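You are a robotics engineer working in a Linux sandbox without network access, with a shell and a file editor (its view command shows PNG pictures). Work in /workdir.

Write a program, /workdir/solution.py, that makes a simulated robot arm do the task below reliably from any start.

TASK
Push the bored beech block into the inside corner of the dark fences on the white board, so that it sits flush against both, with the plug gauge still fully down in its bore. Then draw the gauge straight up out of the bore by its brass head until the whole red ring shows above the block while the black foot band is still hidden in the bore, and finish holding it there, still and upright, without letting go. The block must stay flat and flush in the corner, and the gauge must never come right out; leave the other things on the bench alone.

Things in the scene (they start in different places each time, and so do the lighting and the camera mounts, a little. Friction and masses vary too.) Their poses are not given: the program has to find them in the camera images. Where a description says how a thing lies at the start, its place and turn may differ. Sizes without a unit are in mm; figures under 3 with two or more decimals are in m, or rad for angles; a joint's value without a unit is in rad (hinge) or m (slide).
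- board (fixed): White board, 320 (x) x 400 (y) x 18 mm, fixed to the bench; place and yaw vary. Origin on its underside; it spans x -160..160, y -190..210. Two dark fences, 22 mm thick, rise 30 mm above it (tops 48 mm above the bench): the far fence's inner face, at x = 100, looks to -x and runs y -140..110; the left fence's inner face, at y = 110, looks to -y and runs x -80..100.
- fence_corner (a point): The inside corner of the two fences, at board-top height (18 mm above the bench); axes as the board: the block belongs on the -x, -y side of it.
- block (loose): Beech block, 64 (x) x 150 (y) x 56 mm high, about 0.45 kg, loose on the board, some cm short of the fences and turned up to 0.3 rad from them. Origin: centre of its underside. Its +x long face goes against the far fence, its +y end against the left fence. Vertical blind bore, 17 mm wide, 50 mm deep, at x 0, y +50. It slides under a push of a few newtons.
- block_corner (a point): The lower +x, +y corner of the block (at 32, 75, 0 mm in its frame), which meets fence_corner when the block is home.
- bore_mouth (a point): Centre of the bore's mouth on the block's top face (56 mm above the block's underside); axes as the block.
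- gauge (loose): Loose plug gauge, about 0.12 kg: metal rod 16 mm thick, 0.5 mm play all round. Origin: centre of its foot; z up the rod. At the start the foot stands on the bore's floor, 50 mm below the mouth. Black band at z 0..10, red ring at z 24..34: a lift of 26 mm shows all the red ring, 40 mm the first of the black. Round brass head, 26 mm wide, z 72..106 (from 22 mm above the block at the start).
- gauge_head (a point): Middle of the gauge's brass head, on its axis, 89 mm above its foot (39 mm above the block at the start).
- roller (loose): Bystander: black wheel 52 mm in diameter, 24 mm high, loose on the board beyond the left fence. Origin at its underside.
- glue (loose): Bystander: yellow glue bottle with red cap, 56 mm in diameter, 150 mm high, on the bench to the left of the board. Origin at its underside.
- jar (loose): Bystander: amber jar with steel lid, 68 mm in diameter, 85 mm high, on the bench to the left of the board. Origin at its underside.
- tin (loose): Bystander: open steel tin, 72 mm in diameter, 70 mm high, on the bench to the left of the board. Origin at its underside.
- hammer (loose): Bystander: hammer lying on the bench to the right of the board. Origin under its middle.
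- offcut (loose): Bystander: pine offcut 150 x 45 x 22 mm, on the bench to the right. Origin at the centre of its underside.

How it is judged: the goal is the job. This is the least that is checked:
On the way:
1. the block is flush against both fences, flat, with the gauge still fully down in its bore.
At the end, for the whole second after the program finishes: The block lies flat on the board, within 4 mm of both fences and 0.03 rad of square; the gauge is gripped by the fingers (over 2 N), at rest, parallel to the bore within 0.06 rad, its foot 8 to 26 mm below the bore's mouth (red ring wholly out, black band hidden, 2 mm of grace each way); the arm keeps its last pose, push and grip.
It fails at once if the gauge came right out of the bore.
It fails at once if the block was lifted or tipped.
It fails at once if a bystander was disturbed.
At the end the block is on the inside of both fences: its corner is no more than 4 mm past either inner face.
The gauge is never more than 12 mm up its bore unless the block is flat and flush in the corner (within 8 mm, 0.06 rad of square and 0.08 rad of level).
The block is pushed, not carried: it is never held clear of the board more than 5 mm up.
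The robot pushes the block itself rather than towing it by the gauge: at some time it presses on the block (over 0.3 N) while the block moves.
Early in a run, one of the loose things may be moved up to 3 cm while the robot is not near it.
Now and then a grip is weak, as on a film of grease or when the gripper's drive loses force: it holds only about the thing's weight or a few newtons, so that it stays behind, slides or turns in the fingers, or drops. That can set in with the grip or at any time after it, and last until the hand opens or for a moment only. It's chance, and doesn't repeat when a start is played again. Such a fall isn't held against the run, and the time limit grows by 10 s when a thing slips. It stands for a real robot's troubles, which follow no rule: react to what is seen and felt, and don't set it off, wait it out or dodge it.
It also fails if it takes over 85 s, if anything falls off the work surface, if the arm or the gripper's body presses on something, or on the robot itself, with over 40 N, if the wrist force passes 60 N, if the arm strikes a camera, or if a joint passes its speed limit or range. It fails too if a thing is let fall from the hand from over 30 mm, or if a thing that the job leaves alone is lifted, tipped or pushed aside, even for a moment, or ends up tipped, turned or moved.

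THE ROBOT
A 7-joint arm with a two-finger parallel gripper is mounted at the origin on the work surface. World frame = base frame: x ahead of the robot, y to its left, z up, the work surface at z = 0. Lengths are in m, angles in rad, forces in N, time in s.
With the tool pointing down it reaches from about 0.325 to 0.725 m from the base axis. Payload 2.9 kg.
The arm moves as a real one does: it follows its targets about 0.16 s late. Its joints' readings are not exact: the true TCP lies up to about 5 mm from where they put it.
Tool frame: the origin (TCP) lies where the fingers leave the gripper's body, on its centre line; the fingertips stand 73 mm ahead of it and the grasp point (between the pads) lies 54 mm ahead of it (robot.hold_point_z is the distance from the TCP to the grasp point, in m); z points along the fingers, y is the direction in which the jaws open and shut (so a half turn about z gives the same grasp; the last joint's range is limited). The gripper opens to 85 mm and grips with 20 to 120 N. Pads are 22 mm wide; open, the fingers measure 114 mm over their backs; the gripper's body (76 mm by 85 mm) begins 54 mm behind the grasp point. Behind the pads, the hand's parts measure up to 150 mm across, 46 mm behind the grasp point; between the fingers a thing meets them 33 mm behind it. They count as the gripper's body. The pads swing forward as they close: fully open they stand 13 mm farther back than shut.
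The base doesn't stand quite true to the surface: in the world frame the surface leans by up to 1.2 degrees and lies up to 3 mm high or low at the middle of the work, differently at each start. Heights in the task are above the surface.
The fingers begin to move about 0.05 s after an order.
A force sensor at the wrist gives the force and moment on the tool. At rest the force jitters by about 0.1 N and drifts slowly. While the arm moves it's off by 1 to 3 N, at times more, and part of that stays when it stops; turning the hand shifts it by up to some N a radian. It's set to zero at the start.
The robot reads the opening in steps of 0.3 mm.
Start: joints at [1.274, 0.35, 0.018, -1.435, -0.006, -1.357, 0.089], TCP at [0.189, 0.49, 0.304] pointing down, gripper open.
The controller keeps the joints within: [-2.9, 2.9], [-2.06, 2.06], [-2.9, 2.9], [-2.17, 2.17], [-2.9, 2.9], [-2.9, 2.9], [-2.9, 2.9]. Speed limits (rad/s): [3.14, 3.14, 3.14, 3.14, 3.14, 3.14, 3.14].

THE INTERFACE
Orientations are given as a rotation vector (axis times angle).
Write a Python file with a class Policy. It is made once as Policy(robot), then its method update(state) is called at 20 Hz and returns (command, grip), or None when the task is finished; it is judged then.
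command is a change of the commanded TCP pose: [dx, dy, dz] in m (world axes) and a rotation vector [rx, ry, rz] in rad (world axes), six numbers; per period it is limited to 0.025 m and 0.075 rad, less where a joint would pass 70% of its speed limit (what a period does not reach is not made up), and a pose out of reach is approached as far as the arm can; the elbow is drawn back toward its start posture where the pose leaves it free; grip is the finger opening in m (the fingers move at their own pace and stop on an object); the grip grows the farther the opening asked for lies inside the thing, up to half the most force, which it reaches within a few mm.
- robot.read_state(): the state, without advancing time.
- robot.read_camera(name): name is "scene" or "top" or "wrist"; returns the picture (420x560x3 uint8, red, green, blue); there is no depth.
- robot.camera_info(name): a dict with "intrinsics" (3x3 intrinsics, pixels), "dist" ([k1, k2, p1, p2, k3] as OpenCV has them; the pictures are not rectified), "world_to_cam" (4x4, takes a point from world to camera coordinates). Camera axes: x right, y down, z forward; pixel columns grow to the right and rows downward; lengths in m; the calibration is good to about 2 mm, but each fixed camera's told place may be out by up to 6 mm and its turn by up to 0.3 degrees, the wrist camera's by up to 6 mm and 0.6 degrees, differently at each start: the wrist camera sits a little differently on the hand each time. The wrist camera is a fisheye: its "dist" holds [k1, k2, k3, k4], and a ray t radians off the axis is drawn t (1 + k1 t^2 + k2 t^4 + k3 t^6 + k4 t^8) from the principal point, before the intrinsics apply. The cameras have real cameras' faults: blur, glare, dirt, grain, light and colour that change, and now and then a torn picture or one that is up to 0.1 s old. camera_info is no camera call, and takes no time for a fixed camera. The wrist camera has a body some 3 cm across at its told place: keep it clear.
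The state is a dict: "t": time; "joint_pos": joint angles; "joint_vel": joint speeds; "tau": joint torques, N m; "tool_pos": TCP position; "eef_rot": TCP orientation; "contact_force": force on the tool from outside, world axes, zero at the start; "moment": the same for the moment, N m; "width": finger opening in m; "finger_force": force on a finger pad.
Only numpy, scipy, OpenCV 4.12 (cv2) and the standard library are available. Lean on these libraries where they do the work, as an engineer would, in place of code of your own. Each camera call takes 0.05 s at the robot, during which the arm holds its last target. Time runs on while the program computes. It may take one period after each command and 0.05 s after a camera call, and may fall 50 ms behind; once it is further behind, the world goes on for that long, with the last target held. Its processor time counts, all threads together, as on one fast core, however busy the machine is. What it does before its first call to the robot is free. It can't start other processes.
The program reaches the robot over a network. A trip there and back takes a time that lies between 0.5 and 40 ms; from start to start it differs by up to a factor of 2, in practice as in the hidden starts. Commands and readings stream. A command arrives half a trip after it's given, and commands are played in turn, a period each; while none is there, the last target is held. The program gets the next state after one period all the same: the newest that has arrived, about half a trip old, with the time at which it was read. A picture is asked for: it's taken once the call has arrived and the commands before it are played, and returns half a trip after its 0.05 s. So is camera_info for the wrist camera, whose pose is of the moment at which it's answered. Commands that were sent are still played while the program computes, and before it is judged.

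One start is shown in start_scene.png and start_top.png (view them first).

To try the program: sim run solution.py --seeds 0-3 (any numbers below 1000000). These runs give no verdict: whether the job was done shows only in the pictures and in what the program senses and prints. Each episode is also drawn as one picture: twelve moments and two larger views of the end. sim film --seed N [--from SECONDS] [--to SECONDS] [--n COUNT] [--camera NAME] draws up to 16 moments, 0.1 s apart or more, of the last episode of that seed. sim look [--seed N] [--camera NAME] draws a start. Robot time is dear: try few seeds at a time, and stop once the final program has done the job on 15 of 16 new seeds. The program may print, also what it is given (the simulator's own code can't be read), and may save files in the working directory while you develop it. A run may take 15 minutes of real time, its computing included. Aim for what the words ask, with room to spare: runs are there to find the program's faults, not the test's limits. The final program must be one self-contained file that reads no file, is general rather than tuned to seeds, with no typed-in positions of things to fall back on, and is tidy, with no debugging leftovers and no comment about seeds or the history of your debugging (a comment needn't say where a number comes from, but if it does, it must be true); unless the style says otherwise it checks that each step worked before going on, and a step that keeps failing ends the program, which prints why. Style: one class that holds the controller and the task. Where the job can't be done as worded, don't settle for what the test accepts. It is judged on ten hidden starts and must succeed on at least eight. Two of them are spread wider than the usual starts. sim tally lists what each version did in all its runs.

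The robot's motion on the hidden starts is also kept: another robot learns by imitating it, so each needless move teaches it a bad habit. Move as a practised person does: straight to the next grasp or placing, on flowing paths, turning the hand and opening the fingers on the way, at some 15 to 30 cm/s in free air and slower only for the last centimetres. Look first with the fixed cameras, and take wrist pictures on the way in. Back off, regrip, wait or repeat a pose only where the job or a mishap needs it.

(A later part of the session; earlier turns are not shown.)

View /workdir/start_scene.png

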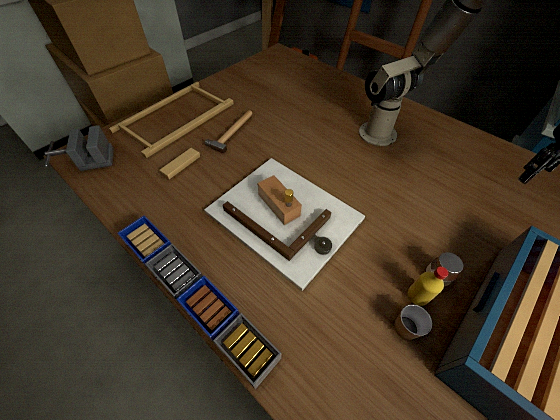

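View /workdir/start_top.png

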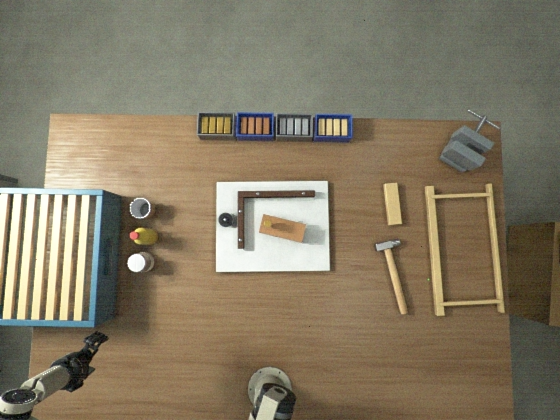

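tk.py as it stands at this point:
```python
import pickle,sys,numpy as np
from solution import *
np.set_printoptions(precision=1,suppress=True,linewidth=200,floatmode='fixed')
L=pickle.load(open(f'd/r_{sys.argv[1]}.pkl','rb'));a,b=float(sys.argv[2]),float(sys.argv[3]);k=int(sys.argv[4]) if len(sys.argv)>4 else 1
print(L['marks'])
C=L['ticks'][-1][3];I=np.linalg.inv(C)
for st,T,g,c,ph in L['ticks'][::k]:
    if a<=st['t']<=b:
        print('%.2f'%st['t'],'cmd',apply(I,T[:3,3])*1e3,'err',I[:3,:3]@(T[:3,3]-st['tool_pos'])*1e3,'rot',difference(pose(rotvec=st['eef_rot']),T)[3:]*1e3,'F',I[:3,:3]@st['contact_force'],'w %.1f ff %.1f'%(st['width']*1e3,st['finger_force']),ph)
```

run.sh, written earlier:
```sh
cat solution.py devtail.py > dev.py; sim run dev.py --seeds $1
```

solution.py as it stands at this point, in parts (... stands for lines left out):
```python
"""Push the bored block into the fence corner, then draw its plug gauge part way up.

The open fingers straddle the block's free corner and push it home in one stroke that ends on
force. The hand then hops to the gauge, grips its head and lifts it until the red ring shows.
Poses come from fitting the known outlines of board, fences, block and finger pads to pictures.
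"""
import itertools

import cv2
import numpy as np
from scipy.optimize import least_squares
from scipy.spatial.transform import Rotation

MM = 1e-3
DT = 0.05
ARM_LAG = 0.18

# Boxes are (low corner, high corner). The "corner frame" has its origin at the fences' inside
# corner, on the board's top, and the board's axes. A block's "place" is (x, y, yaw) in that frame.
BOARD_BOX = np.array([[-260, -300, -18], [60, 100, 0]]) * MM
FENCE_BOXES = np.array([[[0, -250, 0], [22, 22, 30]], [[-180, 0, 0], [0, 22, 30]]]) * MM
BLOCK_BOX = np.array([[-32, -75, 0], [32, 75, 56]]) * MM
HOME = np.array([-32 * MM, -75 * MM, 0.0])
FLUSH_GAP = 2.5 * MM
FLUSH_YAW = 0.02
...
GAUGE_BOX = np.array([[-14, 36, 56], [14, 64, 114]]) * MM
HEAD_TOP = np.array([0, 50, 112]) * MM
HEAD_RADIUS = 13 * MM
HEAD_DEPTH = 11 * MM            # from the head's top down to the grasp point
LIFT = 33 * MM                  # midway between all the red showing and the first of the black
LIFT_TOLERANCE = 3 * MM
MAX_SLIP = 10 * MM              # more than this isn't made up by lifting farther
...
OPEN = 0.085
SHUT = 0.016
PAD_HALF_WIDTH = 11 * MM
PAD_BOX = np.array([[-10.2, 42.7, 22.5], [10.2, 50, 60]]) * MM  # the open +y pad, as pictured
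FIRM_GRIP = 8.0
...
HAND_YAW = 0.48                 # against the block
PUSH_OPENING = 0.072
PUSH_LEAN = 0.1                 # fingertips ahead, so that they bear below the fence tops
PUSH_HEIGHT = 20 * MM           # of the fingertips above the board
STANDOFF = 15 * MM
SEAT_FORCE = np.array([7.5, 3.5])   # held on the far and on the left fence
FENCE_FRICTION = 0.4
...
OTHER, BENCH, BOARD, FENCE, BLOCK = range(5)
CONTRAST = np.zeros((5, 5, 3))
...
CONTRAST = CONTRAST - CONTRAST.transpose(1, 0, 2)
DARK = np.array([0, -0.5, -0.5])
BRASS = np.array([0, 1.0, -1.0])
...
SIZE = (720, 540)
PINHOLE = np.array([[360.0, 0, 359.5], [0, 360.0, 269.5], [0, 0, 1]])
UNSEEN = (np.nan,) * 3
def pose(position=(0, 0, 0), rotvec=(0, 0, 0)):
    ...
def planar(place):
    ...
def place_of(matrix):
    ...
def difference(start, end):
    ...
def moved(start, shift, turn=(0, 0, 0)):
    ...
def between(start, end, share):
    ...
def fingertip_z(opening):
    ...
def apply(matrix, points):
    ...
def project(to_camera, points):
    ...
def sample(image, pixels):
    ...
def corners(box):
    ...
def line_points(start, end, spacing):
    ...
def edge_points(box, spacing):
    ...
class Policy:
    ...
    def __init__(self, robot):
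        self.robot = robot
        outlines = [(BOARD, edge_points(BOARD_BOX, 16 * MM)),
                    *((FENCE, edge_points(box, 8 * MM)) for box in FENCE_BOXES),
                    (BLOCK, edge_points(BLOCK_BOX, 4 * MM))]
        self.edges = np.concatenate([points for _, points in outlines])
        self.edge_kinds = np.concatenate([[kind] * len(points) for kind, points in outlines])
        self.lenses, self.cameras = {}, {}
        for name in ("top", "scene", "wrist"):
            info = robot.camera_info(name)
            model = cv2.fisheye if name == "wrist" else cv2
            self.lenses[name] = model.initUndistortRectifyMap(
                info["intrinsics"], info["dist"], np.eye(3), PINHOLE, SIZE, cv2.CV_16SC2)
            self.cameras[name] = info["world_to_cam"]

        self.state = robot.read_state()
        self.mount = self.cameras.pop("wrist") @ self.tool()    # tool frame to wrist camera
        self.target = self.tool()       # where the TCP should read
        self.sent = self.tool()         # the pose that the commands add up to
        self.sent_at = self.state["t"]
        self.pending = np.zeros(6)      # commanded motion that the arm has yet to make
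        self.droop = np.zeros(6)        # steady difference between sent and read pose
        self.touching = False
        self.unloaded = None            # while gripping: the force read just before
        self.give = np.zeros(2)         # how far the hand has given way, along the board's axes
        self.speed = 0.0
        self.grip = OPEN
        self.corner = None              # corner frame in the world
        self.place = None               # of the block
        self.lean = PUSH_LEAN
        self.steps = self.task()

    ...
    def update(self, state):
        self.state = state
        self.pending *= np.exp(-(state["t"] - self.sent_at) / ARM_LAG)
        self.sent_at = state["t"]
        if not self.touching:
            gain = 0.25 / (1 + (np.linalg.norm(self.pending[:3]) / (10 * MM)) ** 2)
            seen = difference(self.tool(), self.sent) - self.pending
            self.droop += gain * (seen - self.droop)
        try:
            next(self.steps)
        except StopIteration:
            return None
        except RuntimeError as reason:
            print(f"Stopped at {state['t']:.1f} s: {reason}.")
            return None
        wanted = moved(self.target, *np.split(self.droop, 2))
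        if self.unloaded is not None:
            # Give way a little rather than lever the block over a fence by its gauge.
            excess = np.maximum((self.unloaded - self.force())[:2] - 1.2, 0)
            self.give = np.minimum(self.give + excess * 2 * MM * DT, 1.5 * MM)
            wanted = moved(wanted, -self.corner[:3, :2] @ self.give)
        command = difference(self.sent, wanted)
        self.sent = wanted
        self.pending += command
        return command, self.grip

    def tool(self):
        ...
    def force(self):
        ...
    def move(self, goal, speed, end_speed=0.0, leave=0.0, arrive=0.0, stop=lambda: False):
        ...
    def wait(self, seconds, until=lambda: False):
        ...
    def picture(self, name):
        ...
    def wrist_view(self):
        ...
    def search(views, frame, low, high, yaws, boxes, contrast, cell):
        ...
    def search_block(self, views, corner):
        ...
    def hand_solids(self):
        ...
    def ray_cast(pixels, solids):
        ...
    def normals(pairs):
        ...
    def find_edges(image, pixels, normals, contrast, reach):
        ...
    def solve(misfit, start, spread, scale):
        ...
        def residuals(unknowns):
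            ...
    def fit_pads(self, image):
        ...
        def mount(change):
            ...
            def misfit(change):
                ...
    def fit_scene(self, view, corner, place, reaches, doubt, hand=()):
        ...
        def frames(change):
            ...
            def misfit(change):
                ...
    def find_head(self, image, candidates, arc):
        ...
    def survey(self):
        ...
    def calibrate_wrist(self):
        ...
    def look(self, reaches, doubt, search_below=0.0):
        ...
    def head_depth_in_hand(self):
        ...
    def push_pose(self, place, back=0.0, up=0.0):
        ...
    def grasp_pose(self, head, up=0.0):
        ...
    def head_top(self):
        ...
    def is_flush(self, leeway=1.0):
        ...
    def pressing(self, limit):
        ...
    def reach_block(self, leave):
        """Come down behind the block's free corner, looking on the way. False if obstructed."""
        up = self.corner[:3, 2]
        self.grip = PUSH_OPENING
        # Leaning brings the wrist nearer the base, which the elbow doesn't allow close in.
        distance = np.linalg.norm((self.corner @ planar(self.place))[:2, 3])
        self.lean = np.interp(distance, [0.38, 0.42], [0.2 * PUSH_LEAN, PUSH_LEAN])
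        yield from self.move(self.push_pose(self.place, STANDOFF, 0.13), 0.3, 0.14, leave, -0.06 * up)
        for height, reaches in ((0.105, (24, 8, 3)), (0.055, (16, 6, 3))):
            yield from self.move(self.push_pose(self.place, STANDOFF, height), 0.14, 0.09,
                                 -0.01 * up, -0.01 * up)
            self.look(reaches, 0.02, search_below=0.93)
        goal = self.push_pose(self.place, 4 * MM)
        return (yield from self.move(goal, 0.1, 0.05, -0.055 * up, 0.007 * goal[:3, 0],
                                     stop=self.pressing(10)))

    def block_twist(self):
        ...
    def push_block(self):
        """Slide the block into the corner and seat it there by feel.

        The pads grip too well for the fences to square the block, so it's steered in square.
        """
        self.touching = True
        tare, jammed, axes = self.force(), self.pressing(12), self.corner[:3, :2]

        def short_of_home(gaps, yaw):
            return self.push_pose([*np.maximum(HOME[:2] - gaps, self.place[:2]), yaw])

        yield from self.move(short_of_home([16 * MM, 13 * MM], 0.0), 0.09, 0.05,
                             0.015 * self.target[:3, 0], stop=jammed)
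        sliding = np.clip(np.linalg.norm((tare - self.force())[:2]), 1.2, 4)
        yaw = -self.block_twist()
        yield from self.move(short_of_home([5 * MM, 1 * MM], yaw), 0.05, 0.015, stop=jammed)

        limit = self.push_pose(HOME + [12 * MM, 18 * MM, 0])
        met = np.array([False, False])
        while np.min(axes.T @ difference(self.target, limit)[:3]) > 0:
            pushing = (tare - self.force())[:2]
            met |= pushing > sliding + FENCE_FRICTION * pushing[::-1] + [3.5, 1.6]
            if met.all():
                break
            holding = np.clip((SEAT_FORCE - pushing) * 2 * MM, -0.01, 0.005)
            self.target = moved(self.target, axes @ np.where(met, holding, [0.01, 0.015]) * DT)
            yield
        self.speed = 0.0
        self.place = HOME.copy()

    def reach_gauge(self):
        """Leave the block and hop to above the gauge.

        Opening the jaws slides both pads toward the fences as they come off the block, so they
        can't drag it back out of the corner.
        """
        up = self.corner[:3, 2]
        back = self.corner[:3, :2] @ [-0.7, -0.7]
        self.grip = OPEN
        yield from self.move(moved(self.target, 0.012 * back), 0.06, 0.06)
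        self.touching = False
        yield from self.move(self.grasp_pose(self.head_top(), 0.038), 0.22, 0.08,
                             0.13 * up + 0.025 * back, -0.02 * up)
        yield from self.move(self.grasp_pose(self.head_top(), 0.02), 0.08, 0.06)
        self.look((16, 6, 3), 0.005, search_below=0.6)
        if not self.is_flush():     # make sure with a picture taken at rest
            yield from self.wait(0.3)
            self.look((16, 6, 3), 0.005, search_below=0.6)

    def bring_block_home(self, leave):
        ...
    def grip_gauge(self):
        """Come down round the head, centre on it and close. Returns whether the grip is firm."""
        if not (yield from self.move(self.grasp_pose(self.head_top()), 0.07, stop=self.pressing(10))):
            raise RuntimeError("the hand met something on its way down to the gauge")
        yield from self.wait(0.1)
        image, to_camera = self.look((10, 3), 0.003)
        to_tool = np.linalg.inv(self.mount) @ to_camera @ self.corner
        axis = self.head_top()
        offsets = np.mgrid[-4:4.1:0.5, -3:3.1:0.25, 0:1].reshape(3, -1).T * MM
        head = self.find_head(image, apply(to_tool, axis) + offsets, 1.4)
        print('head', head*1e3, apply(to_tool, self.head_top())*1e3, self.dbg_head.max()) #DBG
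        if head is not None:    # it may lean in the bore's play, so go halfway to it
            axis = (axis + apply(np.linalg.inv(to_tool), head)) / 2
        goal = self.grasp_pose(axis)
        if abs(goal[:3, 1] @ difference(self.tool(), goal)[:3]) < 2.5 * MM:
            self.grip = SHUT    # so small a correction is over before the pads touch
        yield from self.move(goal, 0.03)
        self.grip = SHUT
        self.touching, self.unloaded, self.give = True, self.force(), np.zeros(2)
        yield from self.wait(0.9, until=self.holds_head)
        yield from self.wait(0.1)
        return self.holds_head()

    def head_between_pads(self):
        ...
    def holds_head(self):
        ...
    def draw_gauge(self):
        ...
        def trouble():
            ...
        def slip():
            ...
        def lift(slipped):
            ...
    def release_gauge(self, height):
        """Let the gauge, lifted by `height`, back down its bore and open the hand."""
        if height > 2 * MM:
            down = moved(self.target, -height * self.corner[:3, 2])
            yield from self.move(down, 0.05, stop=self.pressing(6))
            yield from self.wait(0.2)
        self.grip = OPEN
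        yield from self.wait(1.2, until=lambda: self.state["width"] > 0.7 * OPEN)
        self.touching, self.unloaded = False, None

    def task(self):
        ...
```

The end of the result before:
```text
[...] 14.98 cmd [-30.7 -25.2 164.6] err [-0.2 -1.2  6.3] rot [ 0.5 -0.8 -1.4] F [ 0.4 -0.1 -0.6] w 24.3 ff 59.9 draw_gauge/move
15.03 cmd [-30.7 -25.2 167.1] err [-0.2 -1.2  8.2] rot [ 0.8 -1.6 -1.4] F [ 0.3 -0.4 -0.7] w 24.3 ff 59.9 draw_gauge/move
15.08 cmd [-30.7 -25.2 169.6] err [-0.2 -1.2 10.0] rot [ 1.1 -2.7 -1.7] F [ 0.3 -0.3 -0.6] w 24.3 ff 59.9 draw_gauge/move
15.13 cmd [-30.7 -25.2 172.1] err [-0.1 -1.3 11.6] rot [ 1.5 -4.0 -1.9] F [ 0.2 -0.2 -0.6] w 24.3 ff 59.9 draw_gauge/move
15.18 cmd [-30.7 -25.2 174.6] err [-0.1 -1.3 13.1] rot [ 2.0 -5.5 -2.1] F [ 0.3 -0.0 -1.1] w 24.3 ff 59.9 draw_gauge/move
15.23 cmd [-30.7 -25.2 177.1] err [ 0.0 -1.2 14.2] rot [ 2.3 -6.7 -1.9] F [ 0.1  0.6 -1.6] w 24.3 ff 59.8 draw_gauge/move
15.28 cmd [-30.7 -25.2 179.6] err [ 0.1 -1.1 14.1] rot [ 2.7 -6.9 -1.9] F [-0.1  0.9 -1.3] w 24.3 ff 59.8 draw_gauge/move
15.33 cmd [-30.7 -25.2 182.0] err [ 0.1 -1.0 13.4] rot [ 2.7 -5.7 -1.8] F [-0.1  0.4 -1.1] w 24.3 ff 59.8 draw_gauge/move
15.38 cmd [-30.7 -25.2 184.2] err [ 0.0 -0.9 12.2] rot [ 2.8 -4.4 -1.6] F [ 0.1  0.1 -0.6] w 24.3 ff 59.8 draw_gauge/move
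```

```bash
cd /workdir; python3 - <<'E'
import pickle,numpy as np
np.set_printoptions(precision=1,suppress=True,linewidth=220)
L=pickle.load(open('d/r_0.pkl','rb'))
t=np.array([k[0]['t'] for k in L['ticks']]);X=np.array([k[0]['tool_pos'] for k in L['ticks']]);C=np.array([k[1][:3,3] for k in L['ticks']])
m=((t>2.3)&(t<5.9))|((t>9.2)&(t<12.2))
tt=np.arange(0,t[-1],.005);Cz=C[np.clip(np.searchsorted(t,tt,'right')-1,0,None)]
res=[]
for d in np.arange(.02,.2,.01):
  for tau in (.005,.02,.04,.06,.08,.1,.13):
    from scipy.signal import lfilter
    a=np.exp(-.005/tau);Y=lfilter([1-a],[1,-a],Cz-C[0],axis=0)+C[0]
    P=np.stack([np.interp(t-d,tt,Y[:,i]) for i in range(3)],1);E=(P-X)*1e3
    res.append((E[m].std(0).sum(),d,tau,E))
res.sort(key=lambda r:r[0])
for r in res[:5]: print('%.2f d %.2f tau %.3f'%r[:3])
E=res[0][3]
for i in range(0,len(t),5): print('%.1f'%t[i],E[i],end=' | ')
E
python3 sh.py 25717_6703 >/dev/null; python3 -c "
import cv2;i=cv2.imread('/workdir/d/a.png');cv2.imwrite('/workdir/d/a.png',i[-1000:])"
```

View /workdir/d/a.png

```text
5.27 d 0.13 tau 0.060
5.27 d 0.17 tau 0.020
5.30 d 0.11 tau 0.080
5.30 d 0.15 tau 0.040
5.32 d 0.18 tau 0.020
0.0 [ 1.  -1.6 -0. ] | 0.6 [-1.3 -0.3 -1.4] | 0.8 [-5.7  1.5 -4.5] | 1.1 [-5.9  0.7 -5.2] | 1.3 [-5.8  0.8 -5.4] | 1.6 [-5.   1.3 -5.4] | 1.8 [-4.1  1.6 -7.3] | 2.1 [-1.2  2.2 -5. ] | 2.3 [-0.7  1.3 -5.2] | 2.6 [-0.4  3.  -5.8] | 2.8 [ 0.   2.3 -6. ] | 3.2 [  0.5   4.3 -10.1] | 3.5 [-6.4  0.  -7.8] | 3.8 [-4.6 -1.2 -8.1] | 4.0 [-4.4  0.  -5.2] | 4.3 [-4.2  1.  -5.7] | 4.5 [-1.5  1.4 -3.7] | 4.8 [-3.7  1.8 -4.7] | 5.0 [-4.1  0.3 -5.1] | 5.3 [-4.2  0.1 -5.3] | 5.5 [-4.3  0.1 -5.3] | 5.8 [-4.3  0.2 -5.4] | 6.0 [-4.   0.4 -5.4] | 6.3 [-3.   2.1 -5.3] | 6.5 [-2.5  4.  -5.5] | 6.8 [-2.7  5.9 -5.5] | 7.0 [-3.5  7.5 -5.6] | 7.3 [-4.   7.2 -4.3] | 7.5 [-4.2  7.4 -4.1] | 7.8 [-4.1  7.6 -4.1] | 8.0 [-4.   8.2 -4.2] | 8.3 [-4.2  9.4 -4.2] | 8.5 [-4.2 10.3 -4.2] | 8.8 [-5.3  9.6 -3.8] | 9.1 [-3.1 -0.6 -1.6] | 9.3 [-3.6 -4.3 -3.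 ] | 9.6 [-4.1 -2.4 -2.3] | 9.8 [-3.9 -2.  -8.4] | 10.1 [-2.3 -3.6 -7.5] | 10.4 [-5.2 -1.4 -7.2] | 10.6 [-4.4 -0.1 -5.9] | 10.9 [-4.1 -0.  -5.7] | 11.2 [-4.1  0.7 -5.5] | 11.4 [-2.9  0.7 -3.3] | 11.7 [-3.5  0.6 -4.5] | 12.0 [-4.1  0.4 -5.2] | 12.3 [-3.9 -0.  -5.4] | 12.5 [-4.   0.3 -5.7] | 12.8 [-4.   0.3 -5.7] | 13.0 [-4.   0.4 -5.7] | 13.3 [-4.   0.4 -4.9] | 13.6 [-4.1  0.3 -1.1] | 13.8 [-4.2  0.3 -2.8] | 14.1 [-4.1  0.3 -4.7] | 14.3 [-4.2  0.3 -5.1] | 14.6 [-4.2  0.3 -5.3] |
```

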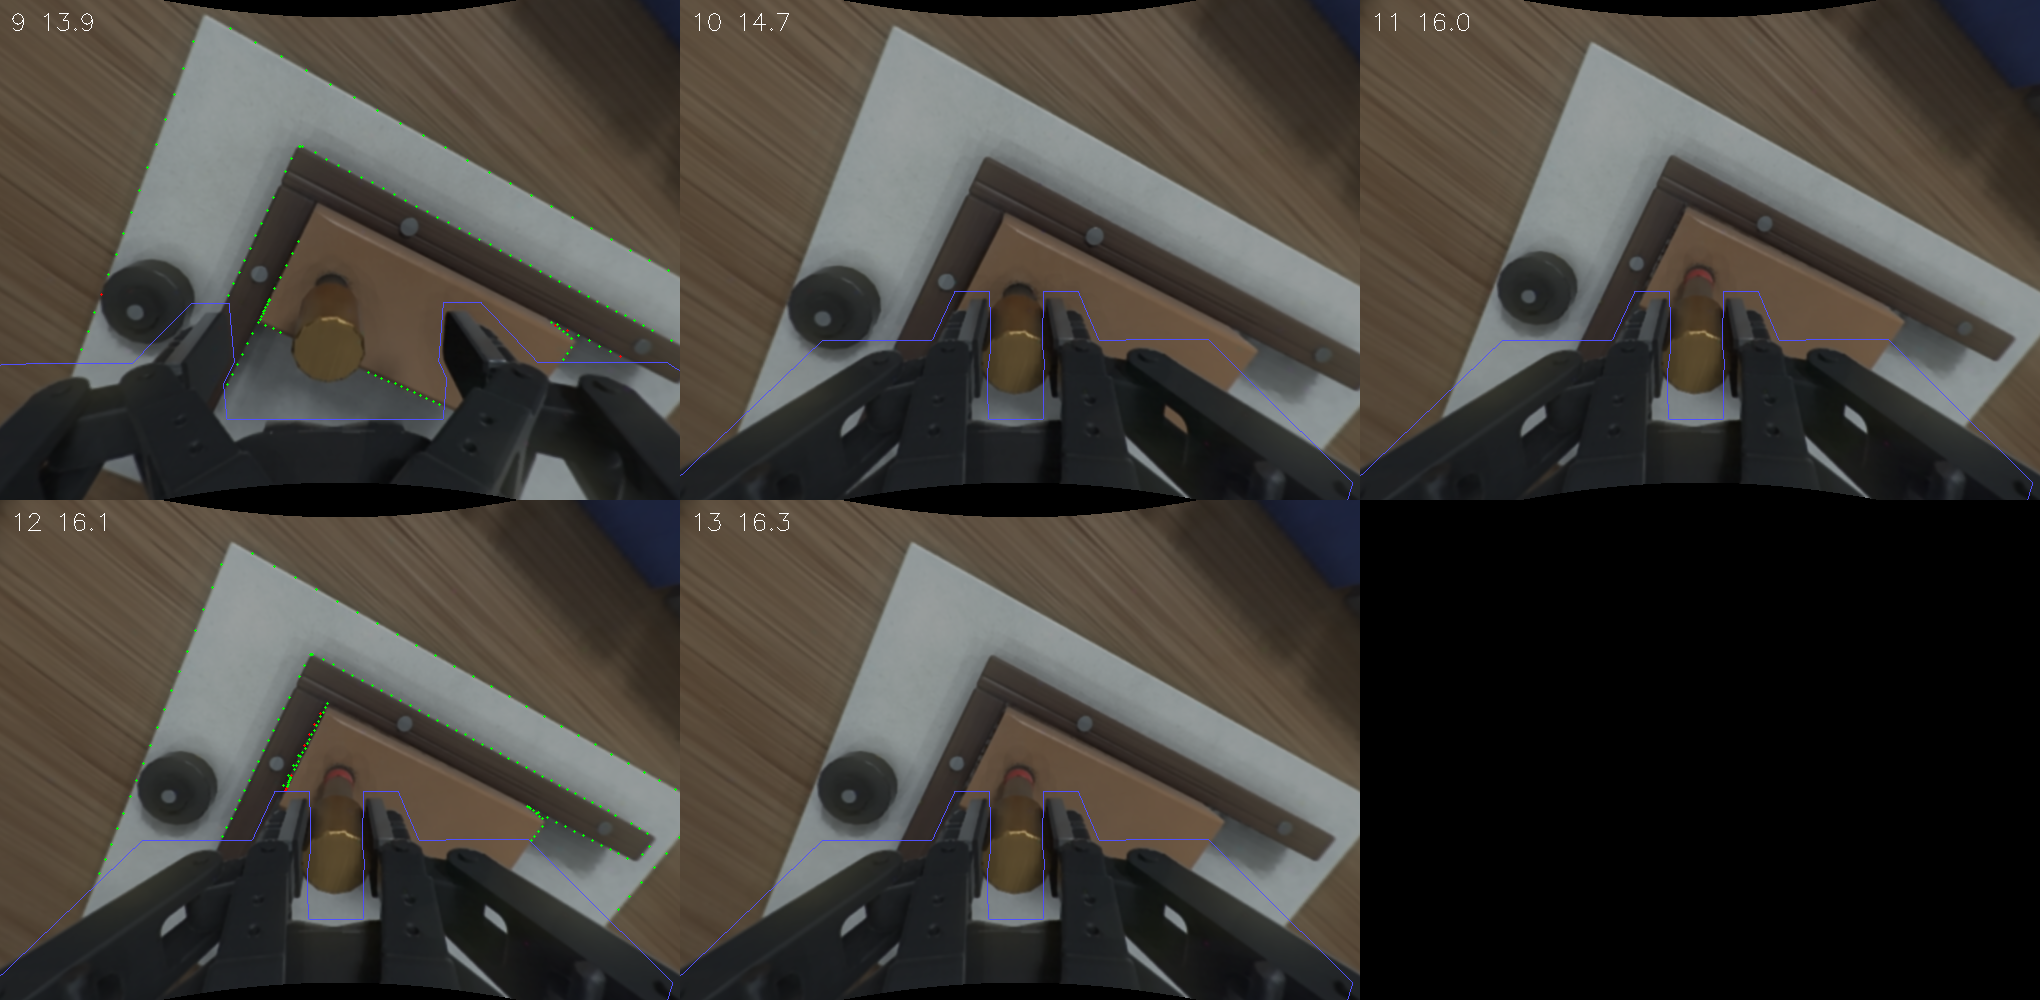

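```bash
cd /workdir; python3 - <<'E'
s=open('solution.py').read()
def rep(a,b):
    global s
    assert a in s,a
    s=s.replace(a,b)
rep("ARM_LAG = 0.18","ARM_LAG = 0.215                 # from giving a command to reading its result")
rep("""        self.sent_at = self.state["t"]
        self.pending = np.zeros(6)      # commanded motion that the arm has yet to make
        self.droop = np.zeros(6)        # steady difference between sent and read pose
        self.touching = False
""","""        self.history = deque([(self.state["t"], self.sent)], maxlen=10)
        self.droop = np.zeros(6)        # steady difference between sent and read pose
        self.learn_droop = False
""")
rep("import itertools\n","import itertools\nfrom collections import deque\n")
a=s.index("        self.pending *= ");b=s.index("        try:\n            next(")
s=s[:a]+'''        if self.learn_droop:
            due = self.sent_pose_at(state["t"] - ARM_LAG)
            gain = 0.15 / (1 + (np.linalg.norm(difference(due, self.sent)[:3]) / (20 * MM)) ** 2)
            self.droop += gain * (difference(self.tool(), due) - self.droop)
'''+s[b:]
rep("""        self.pending += command
        return command, self.grip
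""","""        self.history.append((self.state["t"], wanted))
        return command, self.grip

    def sent_pose_at(self, time):
        times, poses = zip(*self.history)
        index = np.interp(time, times, np.arange(len(times)))
        return between(poses[int(index)], poses[int(np.ceil(index))], index % 1)
""")
rep("""        self.grip = PUSH_OPENING
""","""        self.grip, self.learn_droop = PUSH_OPENING, True
""")
rep("""        self.touching = True
        tare, jammed""","""        self.learn_droop = False
        tare, jammed""")
rep("        self.touching = False\n        yield from self.move(self.grasp_pose","        yield from self.move(self.grasp_pose")
rep("self.touching, self.unloaded = False, None","self.unloaded = None")
rep("        yield from self.wait(0.1)\n        image, to_camera = self.look((10, 3), 0.003)\n","""        yield from self.wait(0.25)
        image, to_camera = self.look((10, 3), 0.003)
        print('zero', difference(self.tool(), self.target)*1e3, self.droop*1e3) #DBG
        self.droop += difference(self.tool(), self.target)
""")
a=s.index("        if abs(goal[:3, 1] @ diff");b=s.index("        yield from self.wait(0.9, until")
s=s[:a]+'''        self.grip = 2 * HEAD_RADIUS + 10 * MM
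        yield from self.move(goal, 0.03)
        yield from self.wait(0.8, until=lambda: self.state["width"] < 0.055
                             and abs(goal[:3, 1] @ difference(self.tool(), goal)[:3]) < 0.6 * MM)
        self.grip, self.unloaded, self.give = SHUT, self.force(), np.zeros(2)
'''+s[b:]
rep("self.wait(0.9, until","self.wait(0.6, until")
open('solution.py','w').write(s)
E
grep -n touching solution.py; sh run.sh 1,7,14,19,20 | grep -v "t=0.0" | tee d/out.txt; python3 tk.py $(grep -m1 "log " d/out.txt | awk '{print $2}') 2.5 12 2 | cut -c1-125
```

```text
seed 1: ran (13.22 s, 0.16 s of it while the program computed)
  peaks (forces smoothed over 0.04 s; joint_speed as a share of its limit): {'wrist_N': 12.33, 'joint_speed': 0.23}
  printed:
    fit t=3.25 [678.41 136.27  17.02] [ -5.38   9.36 224.08] blk [-76.28 -77.83 -54.48] [0.9  0.96] cpu 22
    fit t=3.66 [678.85 135.98  18.78] [ -0.34   9.23 221.76] blk [-76.22 -77.62 -50.21] [0.93 1.  ] cpu 19
    fit t=5.47 [687.95 136.05  18.73] [  1.1    3.   175.24] blk [-27.5  -21.92  59.75] [0.2 1. ] cpu 34
    twist 0.014200508096701744
    fit t=8.68 [678.06 135.56  16.84] [  1.79   4.94 221.43] blk [-0.13 -0.65  0.74] [0.94 0.98] cpu 19
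    fit t=9.49 [678.   135.8   17.64] [ -3.1    3.6  222.61] blk [ 0.59 -0.12  3.54] [0.9  0.97] cpu 12
    zero [-0.12  0.22 -0.25 -0.26  0.63  1.08] [-4.12  0.33 -5.37 -5.57  8.22  5.37]
    head [ 2.43 -0.26 42.37] [ 0.93 -1.01 42.37] 0.18173744564964658
    slip 0.20083682008368436 33.189561709556024 0.20614768209911527 [-1.   -0.09 -1.53] [0. 0.]
    fit t=11.72 [677.99 136.33  16.44] [ -0.61   3.32 223.25] blk [ 0.83 -1.53 -5.86] [0.94 1.  ] cpu 15
    Done: the block is home and the gauge is held 33 mm up.
    log 25921_6703
seed 7: ran (12.46 s, 0.17 s of it while the program computed)
  peaks (forces smoothed over 0.04 s; joint_speed as a share of its limit): {'wrist_N': 11.3, 'joint_speed': 0.27}
  printed:
    fit t=2.77 [663.95 202.41  23.97] [   5.75   -5.92 -137.19] blk [-77.2  -52.85 180.81] [0.87 0.99] cpu 23
    fit t=3.23 [663.95 202.97  23.13] [   8.37   -3.68 -134.59] blk [-77.63 -52.37 178.37] [0.93 0.96] cpu 20
    fit t=4.78 [664.57 206.21  22.83] [  13.19    3.36 -127.41] blk [-29.5  -23.83 119.2 ] [0.57 0.9 ] cpu 32
    twist 0.12200511345391248
    fit t=7.84 [663.12 202.65  24.51] [  12.83   -1.45 -135.03] blk [ 0.07 -0.13  0.43] [0.99 0.89] cpu 20
    fit t=8.61 [663.21 202.65  25.2 ] [   5.12   -2.57 -136.72] blk [ 0.88  0.74 11.52] [0.94 0.86] cpu 16
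    zero [ 0.27 -0.26  0.35  0.28 -0.48  0.23] [-0.58 -1.44 -3.24 -1.09  5.81 -2.36]
    head [ 2.07  0.19 41.94] [ 1.07 -1.06 41.94] 0.1754015740894136
    slip 0.20083682008368436 32.99901322861005 0.1778668449038551 [-0.29 -0.03 -1.12] [0. 0.]
    fit t=10.95 [663.25 202.97  23.43] [  13.08   -3.29 -135.17] blk [ 1.62 -0.6   2.13] [1.   0.88] cpu 11
    Done: the block is home and the gauge is held 33 mm up.
    log 25919_6641
seed 14: ran (13.47 s, 0.16 s of it while the program computed)
  peaks (forces smoothed over 0.04 s; joint_speed as a share of its limit): {'wrist_N': 10.55, 'joint_speed': 0.45}
  printed:
    fit t=3.58 [623.9  -12.11  19.77] [ -3.94  -6.52 175.44] blk [-64.01 -70.1  118.26] [0.81 1.  ] cpu 20
    fit t=4.00 [624.69 -13.57  19.69] [ -1.34  -4.62 176.79] blk [-64.48 -68.99 118.2 ] [0.83 1.  ] cpu 21
    fit t=5.61 [628.47 -14.81  20.92] [ -0.66  -1.93 178.92] blk [-31.05 -21.56  71.39] [0.49 0.99] cpu 36
    twist 0.06834579995938707
    fit t=9.12 [622.09 -12.18  18.97] [ -4.57  -5.5  175.08] blk [ 0.01  0.11 -0.42] [1.   0.95] cpu 20
    fit t=9.93 [622.26 -12.27  19.54] [ -6.33  -6.03 174.3 ] blk [-0.    0.22  1.04] [0.99 0.97] cpu 13
    zero [ 0.18 -0.37  0.17  0.01 -0.45 -0.18] [-0.04  1.1  -3.19 -0.93  4.35 -1.79]
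    head [ 0.47  0.5  42.21] [-0.03  0.25 42.21] 0.2078967775617327
    slip 0.20083682008368436 32.82966038487419 0.2013713518778483 [-0.96 -0.69 -2.17] [0.02 0.17]
    fit t=11.96 [622.19 -11.9   18.63] [ -4.26  -8.54 175.23] blk [ -0.6   -0.55 -11.21] [1.   0.94] cpu 14
    Done: the block is home and the gauge is held 33 mm up.
    log 25920_6178
seed 19: ran (13.25 s, 0.18 s of it while the program computed)
  peaks (forces smoothed over 0.04 s; joint_speed as a share of its limit): {'wrist_N': 10.41, 'joint_speed': 0.44}
  printed:
    fit t=3.22 [702.    33.33  22.11] [   8.91   -9.79 -225.73] blk [-77.58 -61.48  19.34] [0.9 1. ] cpu 23
    fit t=3.67 [701.93  33.27  21.15] [   6.99   -8.84 -227.49] blk [-77.59 -61.91  23.06] [0.85 1.  ] cpu 21
    fit t=5.39 [695.13   6.    20.46] [   6.71   -7.08 -232.23] blk [-22.84   7.3   28.68] [0.83 0.7 ] cpu 32
    twist 0.025074775168012653
    fit t=8.31 [699.52  33.54  21.19] [   5.69    0.26 -226.6 ] blk [-0.06  0.55  5.87] [0.93 0.93] cpu 23
    fit t=9.07 [699.04  33.42  22.86] [  -0.63   -3.66 -227.99] blk [ 2.06  0.65 13.64] [0.94 0.85] cpu 12
    zero [ 0.45 -0.72  0.4  -0.09 -0.93 -0.69] [-0.3  -0.01 -0.86  2.2   0.2  -3.13]
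    head [ 1.64  1.86 41.02] [ 1.14  0.86 41.02] 0.1783930460611979
    slip 0.0 34.05967254416121 0.20670811335245767 [-0.76  0.23 -1.27] [0.01 0.  ]
    fit t=11.74 [699.8   34.37  18.93] [   6.2    -4.98 -227.05] blk [ 2.12 -1.05  2.89] [0.89 0.91] cpu 17
    Done: the block is home and the gauge is held 34 mm up.
    log 25921_7037
seed 20: ran (13.07 s, 0.15 s of it while the program computed)
  peaks (forces smoothed over 0.04 s; joint_speed as a share of its limit): {'wrist_N': 9.14, 'joint_speed': 0.43}
  printed:
    fit t=3.20 [647.59 123.45  18.5 ] [-5.42 -5.12  8.77] blk [-73.9 -96.  269.2] [0.91 1.  ] cpu 25
    fit t=3.67 [647.81 123.01  18.81] [-6.4  -5.47  8.3 ] blk [-73.68 -95.96 271.48] [1. 1.] cpu 19
    fit t=5.58 [647.43 125.15  20.28] [-3.29 -8.11  6.64] blk [-22.66 -28.33  87.93] [1. 1.] cpu 24
    twist 0.08528631996096439
    fit t=8.65 [645.49 124.07  18.69] [-8.62 -5.51  7.27] blk [-0.56  0.54  2.3 ] [0.86 0.82] cpu 20
    fit t=9.47 [645.8  124.22  18.15] [-6.89 -6.48  8.33] blk [-0.61  0.32  2.99] [1.  0.9] cpu 12
    zero [ 0.32 -0.45  0.26  1.2  -0.39 -1.09] [ 0.23  0.87 -3.07 -1.41  4.   -1.97]
    head [ 0.69  0.98 43.44] [ 0.19  0.48 43.44] 0.17654589244297572
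    slip 0.0 33.085568756708234 0.1867507639385405 [-0.77 -0.23 -1.05] [0. 0.]
    fit t=11.56 [645.58 124.1   19.12] [-7.97 -5.77  9.03] blk [-1.01 -0.68 -6.08] [0.85 0.8 ] cpu 19
    Done: the block is home and the gauge is held 33 mm up.
    log 25940_6437
seed 1 drawn, picture: /workdir/pics/film_55_1.png
seed 7 drawn, picture: /workdir/pics/film_55_7.png
seed 14 drawn, picture: /workdir/pics/film_55_14.png
seed 19 drawn, picture: /workdir/pics/film_55_19.png
seed 20 drawn, picture: /workdir/pics/film_55_20.png
5 run
[]
2.53 cmd [-178.7 -116.3  246.9] err [ 15.1 -59.9 -11.7] rot [  3.7  -1.0 -19.0] F [-0.4  1.4  0.9] w 72.1 ff 0.0 bring_block_
2.63 cmd [-172.2 -145.1  241.4] err [ 14.4 -58.5 -13.7] rot [ 3.2  3.5 -5.8] F [ 0.2 -0.0  1.2] w 72.1 ff 0.0 bring_block_hom
2.73 cmd [-166.0 -173.5  234.0] err [ 13.8 -58.4 -16.6] rot [ 2.7  3.9 -1.4] F [-0.6 -0.2  1.6] w 72.1 ff 0.0 bring_block_hom
2.83 cmd [-161.1 -196.6  224.6] err [ 12.2 -52.9 -20.4] rot [2.8 3.9 0.4] F [ 0.0 -0.1  1.2] w 72.1 ff 0.0 bring_block_home/r
2.93 cmd [-158.8 -208.1  210.4] err [  8.9 -36.9 -27.1] rot [3.0 3.5 2.2] F [-0.4  0.1  1.8] w 72.1 ff 0.0 bring_block_home/r
3.03 cmd [-158.8 -208.1  196.7] err [  7.1 -11.5 -30.7] rot [ 2.1 -0.7 10.3] F [ 0.7 -0.3  0.7] w 72.1 ff 0.0 bring_block_hom
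3.13 cmd [-158.8 -208.1  185.4] err [  5.5   1.8 -29.5] rot [ 3.3 -0.6 14.0] F [-2.6 -1.7  0.9] w 72.1 ff 0.0 bring_block_hom
3.30 cmd [-157.8 -208.1  173.9] err [ -0.7   1.0 -22.0] rot [-4.5  6.7  4.1] F [-0.5  0.3 -0.3] w 72.1 ff 0.0 bring_block_hom
3.40 cmd [-156.0 -208.1  160.0] err [ -0.1   0.2 -27.4] rot [-9.4  9.6 -0.3] F [-0.2 -0.5  1.4] w 72.1 ff 0.0 bring_block_hom
3.50 cmd [-154.4 -208.1  146.8] err [  0.2  -1.5 -28.2] rot [-12.8   8.7  -1.5] F [-0.6  0.3  0.6] w 72.1 ff 0.0 bring_block_
3.60 cmd [-153.9 -208.0  134.7] err [ -0.6  -2.3 -26.4] rot [-9.6  4.8 -0.2] F [-0.3 -0.1 -0.3] w 72.1 ff 0.0 bring_block_hom
3.76 cmd [-153.8 -208.0  124.7] err [ -1.6  -2.4 -18.6] rot [-4.5  1.4  0.3] F [0.1 0.2 0.3] w 72.1 ff 0.0 bring_block_home/r
3.86 cmd [-153.6 -207.9  114.7] err [ -1.6  -1.9 -20.1] rot [-1.6  2.0  0.9] F [-0.4  0.2  0.6] w 72.1 ff 0.0 bring_block_hom
3.96 cmd [-153.1 -207.7  104.7] err [ -0.9  -1.3 -20.4] rot [0.0 1.4 2.0] F [-0.8  0.3 -0.2] w 72.1 ff 0.0 bring_block_home/r
4.06 cmd [-152.1 -207.4   94.8] err [  0.4  -0.3 -20.4] rot [0.6 0.9 3.0] F [0.2 0.3 0.8] w 72.1 ff 0.0 bring_block_home/reac
4.16 cmd [-149.4 -206.4   86.7] err [  2.9   1.1 -18.6] rot [0.2 0.5 2.8] F [-0.1  0.0  1.1] w 72.1 ff 0.0 bring_block_home/r
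4.26 cmd [-144.2 -204.1   85.3] err [  7.3   3.5 -10.6] rot [-0.3  0.1  2.1] F [-0.4 -0.6  0.6] w 72.1 ff 0.0 bring_block_hom
4.36 cmd [-138.6 -200.5   85.6] err [11.3  7.1 -3.1] rot [-0.1 -1.8  5.1] F [-0.1 -1.0  1.0] w 72.1 ff 0.0 bring_block_home/p
4.46 cmd [-131.9 -194.9   85.8] err [15.6  9.3  1.5] rot [-1.5 -6.8  8.5] F [-0.8  0.2  0.3] w 72.1 ff 0.0 bring_block_home/p
4.56 cmd [-125.3 -188.8   85.8] err [15.8 13.4  1.3] rot [-0.0 -2.4 16.7] F [-0.5 -0.8  1.0] w 72.1 ff 0.5 bring_block_home/p
4.66 cmd [-118.8 -182.6   85.8] err [15.2 14.9  1.0] rot [ 0.8 -0.2 18.1] F [-0.5 -1.6 -0.7] w 72.1 ff 0.6 bring_block_home/p
4.76 cmd [-112.4 -176.2   85.7] err [14.1 14.1  0.5] rot [-0.4  0.3 21.3] F [-0.5 -1.2 -0.2] w 72.1 ff 0.5 bring_block_home/p
4.86 cmd [-106.1 -169.8   85.6] err [13.6 13.8  0.2] rot [-0.4  0.3 19.1] F [-0.5 -0.4 -0.3] w 72.1 ff 0.6 bring_block_home/p
4.96 cmd [ -99.9 -163.3   85.5] err [13.2 13.6  0.0] rot [-0.4  0.2 16.3] F [-1.6 -1.1 -0.5] w 72.1 ff 0.5 bring_block_home/p
5.06 cmd [ -93.7 -156.8   85.4] err [13.0 13.6 -0.1] rot [-0.5  0.1 13.1] F [-1.5 -0.5 -0.3] w 72.1 ff 0.6 bring_block_home/p
5.16 cmd [ -87.5 -150.2   85.2] err [12.9 13.6 -0.2] rot [-0.6  0.0  8.5] F [-1.1 -1.3 -0.2] w 72.1 ff 0.6 bring_block_home/p
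5.26 cmd [ -81.9 -144.1   85.1] err [12.3 13.2 -0.3] rot [-0.7  0.0  3.9] F [-0.8 -0.2 -1.1] w 72.1 ff 0.6 bring_block_home/p
5.36 cmd [ -77.7 -139.6   84.9] err [10.4 11.4 -0.3] rot [-0.8  0.2  1.6] F [-0.9 -1.3  0.1] w 72.1 ff 0.6 bring_block_home/p
5.52 cmd [ -74.5 -135.7   84.9] err [ 5.6  6.4 -0.2] rot [-1.1  0.6 -4.4] F [-0.4 -0.5  1.0] w 72.1 ff 0.5 bring_block_home/p
5.62 cmd [ -71.4 -131.9   84.9] err [ 6.1  7.0 -0.2] rot [ -0.9   0.1 -10.6] F [-1.2 -0.3  0.8] w 72.1 ff 0.7 bring_block_hom
5.72 cmd [ -68.9 -129.0   84.9] err [ 5.9  7.7 -0.2] rot [-0.1 -0.1 -7.4] F [-1.6 -1.2  0.6] w 72.1 ff 0.8 bring_block_home/p
5.82 cmd [ -67.4 -127.1   84.9] err [ 4.3  5.7 -0.2] rot [-0.7  0.4 -2.7] F [-1.0 -0.8  0.6] w 72.1 ff 0.7 bring_block_home/p
5.92 cmd [ -66.4 -125.6   84.9] err [ 2.9  4.0 -0.1] rot [-0.8  0.4 -0.7] F [-1.1 -0.6  0.9] w 72.1 ff 0.7 bring_block_home/p
6.02 cmd [ -65.4 -124.1   84.9] err [ 2.3  3.5 -0.1] rot [-0.7  0.3  0.3] F [-0.8 -0.6  1.1] w 72.1 ff 0.7 bring_block_home/p
6.12 cmd [ -64.4 -122.6   84.9] err [ 2.2  3.6 -0.1] rot [-0.1  0.3  0.7] F [-1.0 -1.9  1.3] w 72.1 ff 1.3 bring_block_home/p
6.22 cmd [ -63.4 -121.1   84.9] err [ 2.7  4.9 -0.2] rot [ 2.7 -0.5  0.9] F [-2.2 -2.1  1.7] w 72.1 ff 1.4 bring_block_home/p
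6.32 cmd [ -62.4 -119.6   84.9] err [ 2.7  6.0 -0.2] rot [ 6.1 -0.1  3.0] F [-2.1 -3.9  0.5] w 72.1 ff 2.4 bring_block_home/p
6.42 cmd [ -61.4 -118.1   84.8] err [ 3.4  7.6 -0.2] rot [ 6.5 -0.4  2.7] F [-2.0 -3.3  0.3] w 72.1 ff 2.0 bring_block_home/p
6.52 cmd [ -60.4 -117.7   84.8] err [ 3.8  7.7 -0.2] rot [ 7.8 -0.5  4.6] F [-2.4 -6.7 -0.2] w 72.1 ff 3.7 bring_block_home/p
6.62 cmd [ -59.4 -118.5   84.8] err [ 4.1  6.8 -0.2] rot [ 9.3 -0.7  5.6] F [-2.7 -8.0 -0.6] w 72.1 ff 4.5 bring_block_home/p
6.72 cmd [ -58.4 -119.5   84.8] err [ 4.2  5.6 -0.2] rot [10.7 -0.9  6.4] F [-3.2 -9.7 -0.6] w 72.1 ff 5.4 bring_block_home/p
6.82 cmd [ -57.4 -120.5   84.8] err [ 4.2  4.6 -0.2] rot [11.2 -1.2  6.5] F [-3.3 -9.4 -0.6] w 72.1 ff 5.6 bring_block_home/p
6.92 cmd [ -56.4 -121.3   84.8] err [ 4.9  3.9 -0.2] rot [11.0 -4.0  5.9] F [-7.2 -7.5  2.6] w 72.1 ff 5.5 bring_block_home/p
7.02 cmd [ -57.2 -122.1   84.8] err [ 3.8  3.2 -0.1] rot [10.5 -6.7  4.1] F [-9.7 -6.2  5.1] w 72.1 ff 5.8 bring_block_home/r
7.12 cmd [ -59.0 -124.0   84.8] err [-0.5 -3.0  0.6] rot [ 3.5 -5.4 -0.8] F [-3.5 -1.6 -0.8] w 83.2 ff 2.2 bring_block_home/r
7.22 cmd [ -62.0 -126.9   84.8] err [-3.7 -6.7  0.9] rot [-0.5 -5.7  2.7] F [-3.0 -1.8 -1.0] w 85.0 ff 1.7 bring_block_home/r
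7.32 cmd [ -65.3 -130.2   89.2] err [-7.4 -9.7  5.5] rot [-3.9 -4.3 -2.6] F [-5.0 -1.5  2.9] w 85.0 ff 2.8 bring_block_home/r
7.42 cmd [ -66.7 -131.2  101.9] err [-7.2 -9.1 19.1] rot [-10.9   0.9  -3.4] F [-0.1 -0.1 -0.2] w 85.0 ff 0.0 bring_block_hom
7.52 cmd [ -67.9 -131.0  120.2] err [-5.7 -4.8 31.9] rot [-13.1   8.8  -0.6] F [-0.6 -0.2  0.2] w 85.0 ff 0.0 bring_block_hom
7.62 cmd [ -68.0 -127.5  141.9] err [-1.3  0.9 42.1] rot [-18.3  13.1   0.9] F [-1.4 -0.1 -0.6] w 85.0 ff 0.0 bring_block_hom
7.72 cmd [ -66.1 -119.6  162.3] err [ 2.9  9.5 45.7] rot [-24.2  18.7   4.6] F [-0.2 -0.2  0.7] w 85.0 ff 0.0 bring_block_hom
7.82 cmd [ -62.0 -107.0  179.8] err [ 6.9 20.3 42.9] rot [-26.9  24.1   7.8] F [-1.4 -0.1  2.1] w 85.0 ff 0.0 bring_block_hom
7.92 cmd [-56.1 -90.5 193.0] err [10.7 29.4 36.4] rot [-27.2  24.9   8.1] F [-1.4 -0.8  1.4] w 85.0 ff 0.0 bring_block_home/r
8.02 cmd [-48.8 -71.6 201.4] err [13.9 36.4 27.6] rot [-23.9  21.2   7.3] F [-0.7  0.5  1.9] w 85.0 ff 0.0 bring_block_home/r
8.12 cmd [-41.0 -52.0 204.9] err [16.1 40.2 16.5] rot [-17.3  14.6   5.5] F [-0.2  0.1  0.8] w 85.0 ff 0.0 bring_block_home/r
8.22 cmd [-34.4 -35.9 203.5] err [15.2 38.0  2.2] rot [-10.3  12.6   3.4] F [0.2 0.5 0.6] w 85.0 ff 0.0 bring_block_home/reac
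8.32 cmd [-30.2 -25.7 195.4] err [ 12.3  28.8 -10.6] rot [-6.8  8.7  0.8] F [-0.9 -0.1  1.1] w 85.0 ff 0.0 bring_block_home/r
8.42 cmd [-30.2 -25.7 187.4] err [  5.5   9.2 -17.3] rot [-4.5  6.8 -6.2] F [ 0.2 -0.4  2.6] w 85.0 ff 0.0 bring_block_home/r
8.52 cmd [-30.3 -25.7 179.7] err [  2.3  -0.3 -17.5] rot [-3.7  1.2 -6.8] F [-0.9  0.9  0.5] w 85.0 ff 0.0 bring_block_home/r
8.62 cmd [-30.6 -25.8 174.0] err [ -0.8  -0.8 -16.9] rot [-2.0  3.8 -2.7] F [0.2 0.6 0.6] w 85.0 ff 0.0 grip_gauge/move
8.78 cmd [-31.1 -26.2 167.2] err [ -2.1  -1.2 -13.2] rot [-0.7  2.4 -0.7] F [0.0 0.1 0.7] w 85.0 ff 0.0 grip_gauge/move
8.88 cmd [-31.6 -26.4 161.8] err [ -2.0  -1.7 -12.9] rot [ 0.0  0.5 -1.4] F [-0.4 -0.3  0.7] w 85.0 ff 0.0 grip_gauge/move
8.98 cmd [-31.9 -26.6 157.9] err [ -1.6  -2.3 -10.5] rot [-0.2 -0.0 -2.1] F [-0.3  0.0  0.6] w 85.0 ff 0.0 grip_gauge/move
9.08 cmd [-32.1 -26.7 155.6] err [-1.2 -2.4 -7.3] rot [-0.7  0.3 -2.3] F [-0.1 -0.1  0.6] w 85.0 ff 0.0 grip_gauge/move
9.18 cmd [-32.1 -26.8 155.3] err [-0.7 -1.3 -3.7] rot [-0.2  0.5 -1.1] F [0.0 0.0 0.8] w 85.0 ff 0.0 grip_gauge/wait
9.28 cmd [-32.1 -26.8 155.3] err [-0.3 -0.6 -1.4] rot [-0.1  0.5 -0.1] F [-0.0  0.3  0.6] w 85.0 ff 0.0 grip_gauge/wait
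9.38 cmd [-32.1 -26.8 155.3] err [-0.2 -0.2 -0.5] rot [-0.2  0.6  0.5] F [-0.5  0.1  0.7] w 85.0 ff 0.0 grip_gauge/wait
9.54 cmd [-31.4 -26.0 155.7] err [0.7 1.2 0.3] rot [-3.3 -0.7  2.1] F [-0.1  0.2  0.7] w 85.0 ff 0.0 grip_gauge/move
9.64 cmd [-30.8 -25.2 156.2] err [1.3 1.9 0.7] rot [-4.9 -1.4  2.5] F [-0.2  0.1  0.9] w 74.0 ff 0.0 grip_gauge/move
9.74 cmd [-30.8 -25.2 156.2] err [1.3 2.8 1.3] rot [-1.7 -1.6  3.6] F [-0.1 -0.1  1.2] w 59.9 ff 0.0 grip_gauge/wait
9.84 cmd [-30.8 -25.2 156.2] err [1.3 2.9 1.5] rot [ 0.3 -1.6  4.0] F [-0.4  0.0  0.9] w 44.8 ff 0.0 grip_gauge/wait
9.94 cmd [-30.8 -25.2 156.2] err [1.1 2.0 1.6] rot [ 0.6 -1.6  2.7] F [-0.3  0.1  0.5] w 35.9 ff 0.0 grip_gauge/wait
10.04 cmd [-30.8 -25.2 156.2] err [1.0 0.8 1.6] rot [ 0.5 -2.0  0.9] F [ 0.1 -0.2  0.8] w 35.9 ff 0.0 grip_gauge/wait
10.14 cmd [-30.8 -25.2 156.2] err [1.0 0.2 1.5] rot [ 0.5 -2.6  0.2] F [ 0.1 -0.3  0.7] w 31.3 ff 0.0 grip_gauge/wait
10.24 cmd [-30.8 -25.2 156.2] err [ 0.6 -0.0  1.1] rot [ 0.3 -2.1 -0.2] F [ 0.0 -0.1  3.9] w 24.6 ff 59.4 grip_gauge/wait
10.40 cmd [-30.8 -25.2 157.3] err [ 0.7 -0.1  2.1] rot [ 0.8 -2.4 -0.5] F [-0.1 -0.4 -0.2] w 24.6 ff 59.0 draw_gauge/move
10.50 cmd [-30.8 -25.2 159.9] err [ 0.6 -0.0  4.6] rot [ 0.5 -2.6 -0.2] F [-0.0 -0.4 -0.6] w 24.6 ff 59.0 draw_gauge/move
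10.60 cmd [-30.8 -25.2 164.1] err [0.5 0.0 8.0] rot [ 0.2 -3.5  0.1] F [ 0.1 -0.6 -0.8] w 24.6 ff 59.0 draw_gauge/move
10.70 cmd [-30.8 -25.2 169.1] err [ 0.5  0.1 11.8] rot [ 0.5 -5.0  0.2] F [-0.2 -0.2 -0.5] w 24.6 ff 59.0 draw_gauge/move
10.80 cmd [-30.8 -25.2 174.1] err [ 0.4 -0.0 14.7] rot [ 1.3 -6.9 -0.3] F [-0.3 -0.2 -1.4] w 24.6 ff 59.0 draw_gauge/move
10.90 cmd [-30.8 -25.2 179.1] err [ 0.3  0.1 14.3] rot [ 0.5 -5.7  0.1] F [-0.1  0.0 -0.3] w 24.6 ff 59.0 draw_gauge/move
11.00 cmd [-30.8 -25.2 183.7] err [ 0.3  0.0 12.4] rot [ 0.7 -4.0 -0.2] F [-0.4 -0.9 -0.6] w 24.6 ff 59.0 draw_gauge/move
11.10 cmd [-30.8 -25.2 187.0] err [ 0.4 -0.1  9.7] rot [ 0.9 -3.1 -0.5] F [-0.7 -0.6 -0.4] w 24.6 ff 59.0 draw_gauge/move
11.20 cmd [-30.8 -25.2 188.9] err [0.3 0.0 6.8] rot [ 0.3 -1.9 -0.1] F [-0.6 -0.3 -0.3] w 24.6 ff 59.0 draw_gauge/move
11.30 cmd [-30.8 -25.2 189.2] err [0.3 0.2 3.5] rot [-0.1 -1.3  0.2] F [-0.8 -0.0 -0.6] w 24.6 ff 59.0 draw_gauge/wait
11.40 cmd [-30.8 -25.2 189.2] err [0.2 0.1 1.4] rot [ 0.0 -1.0  0.1] F [-0.6 -0.4 -0.7] w 24.6 ff 59.0 draw_gauge/wait
11.50 cmd [-30.8 -25.2 189.2] err [0.2 0.1 0.7] rot [ 0.1 -1.0 -0.0] F [-0.8 -0.5 -0.8] w 24.6 ff 59.0 draw_gauge/wait
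11.60 cmd [-30.8 -25.2 189.2] err [0.2 0.1 0.5] rot [-0.0 -1.0  0.1] F [-0.9 -0.3 -0.7] w 24.6 ff 59.0 draw_gauge/wait
11.82 cmd [-30.8 -25.2 189.2] err [0.2 0.2 0.4] rot [-0.1 -0.8  0.3] F [-1.0 -0.5 -0.9] w 24.6 ff 59.0 draw_gauge/wait
```

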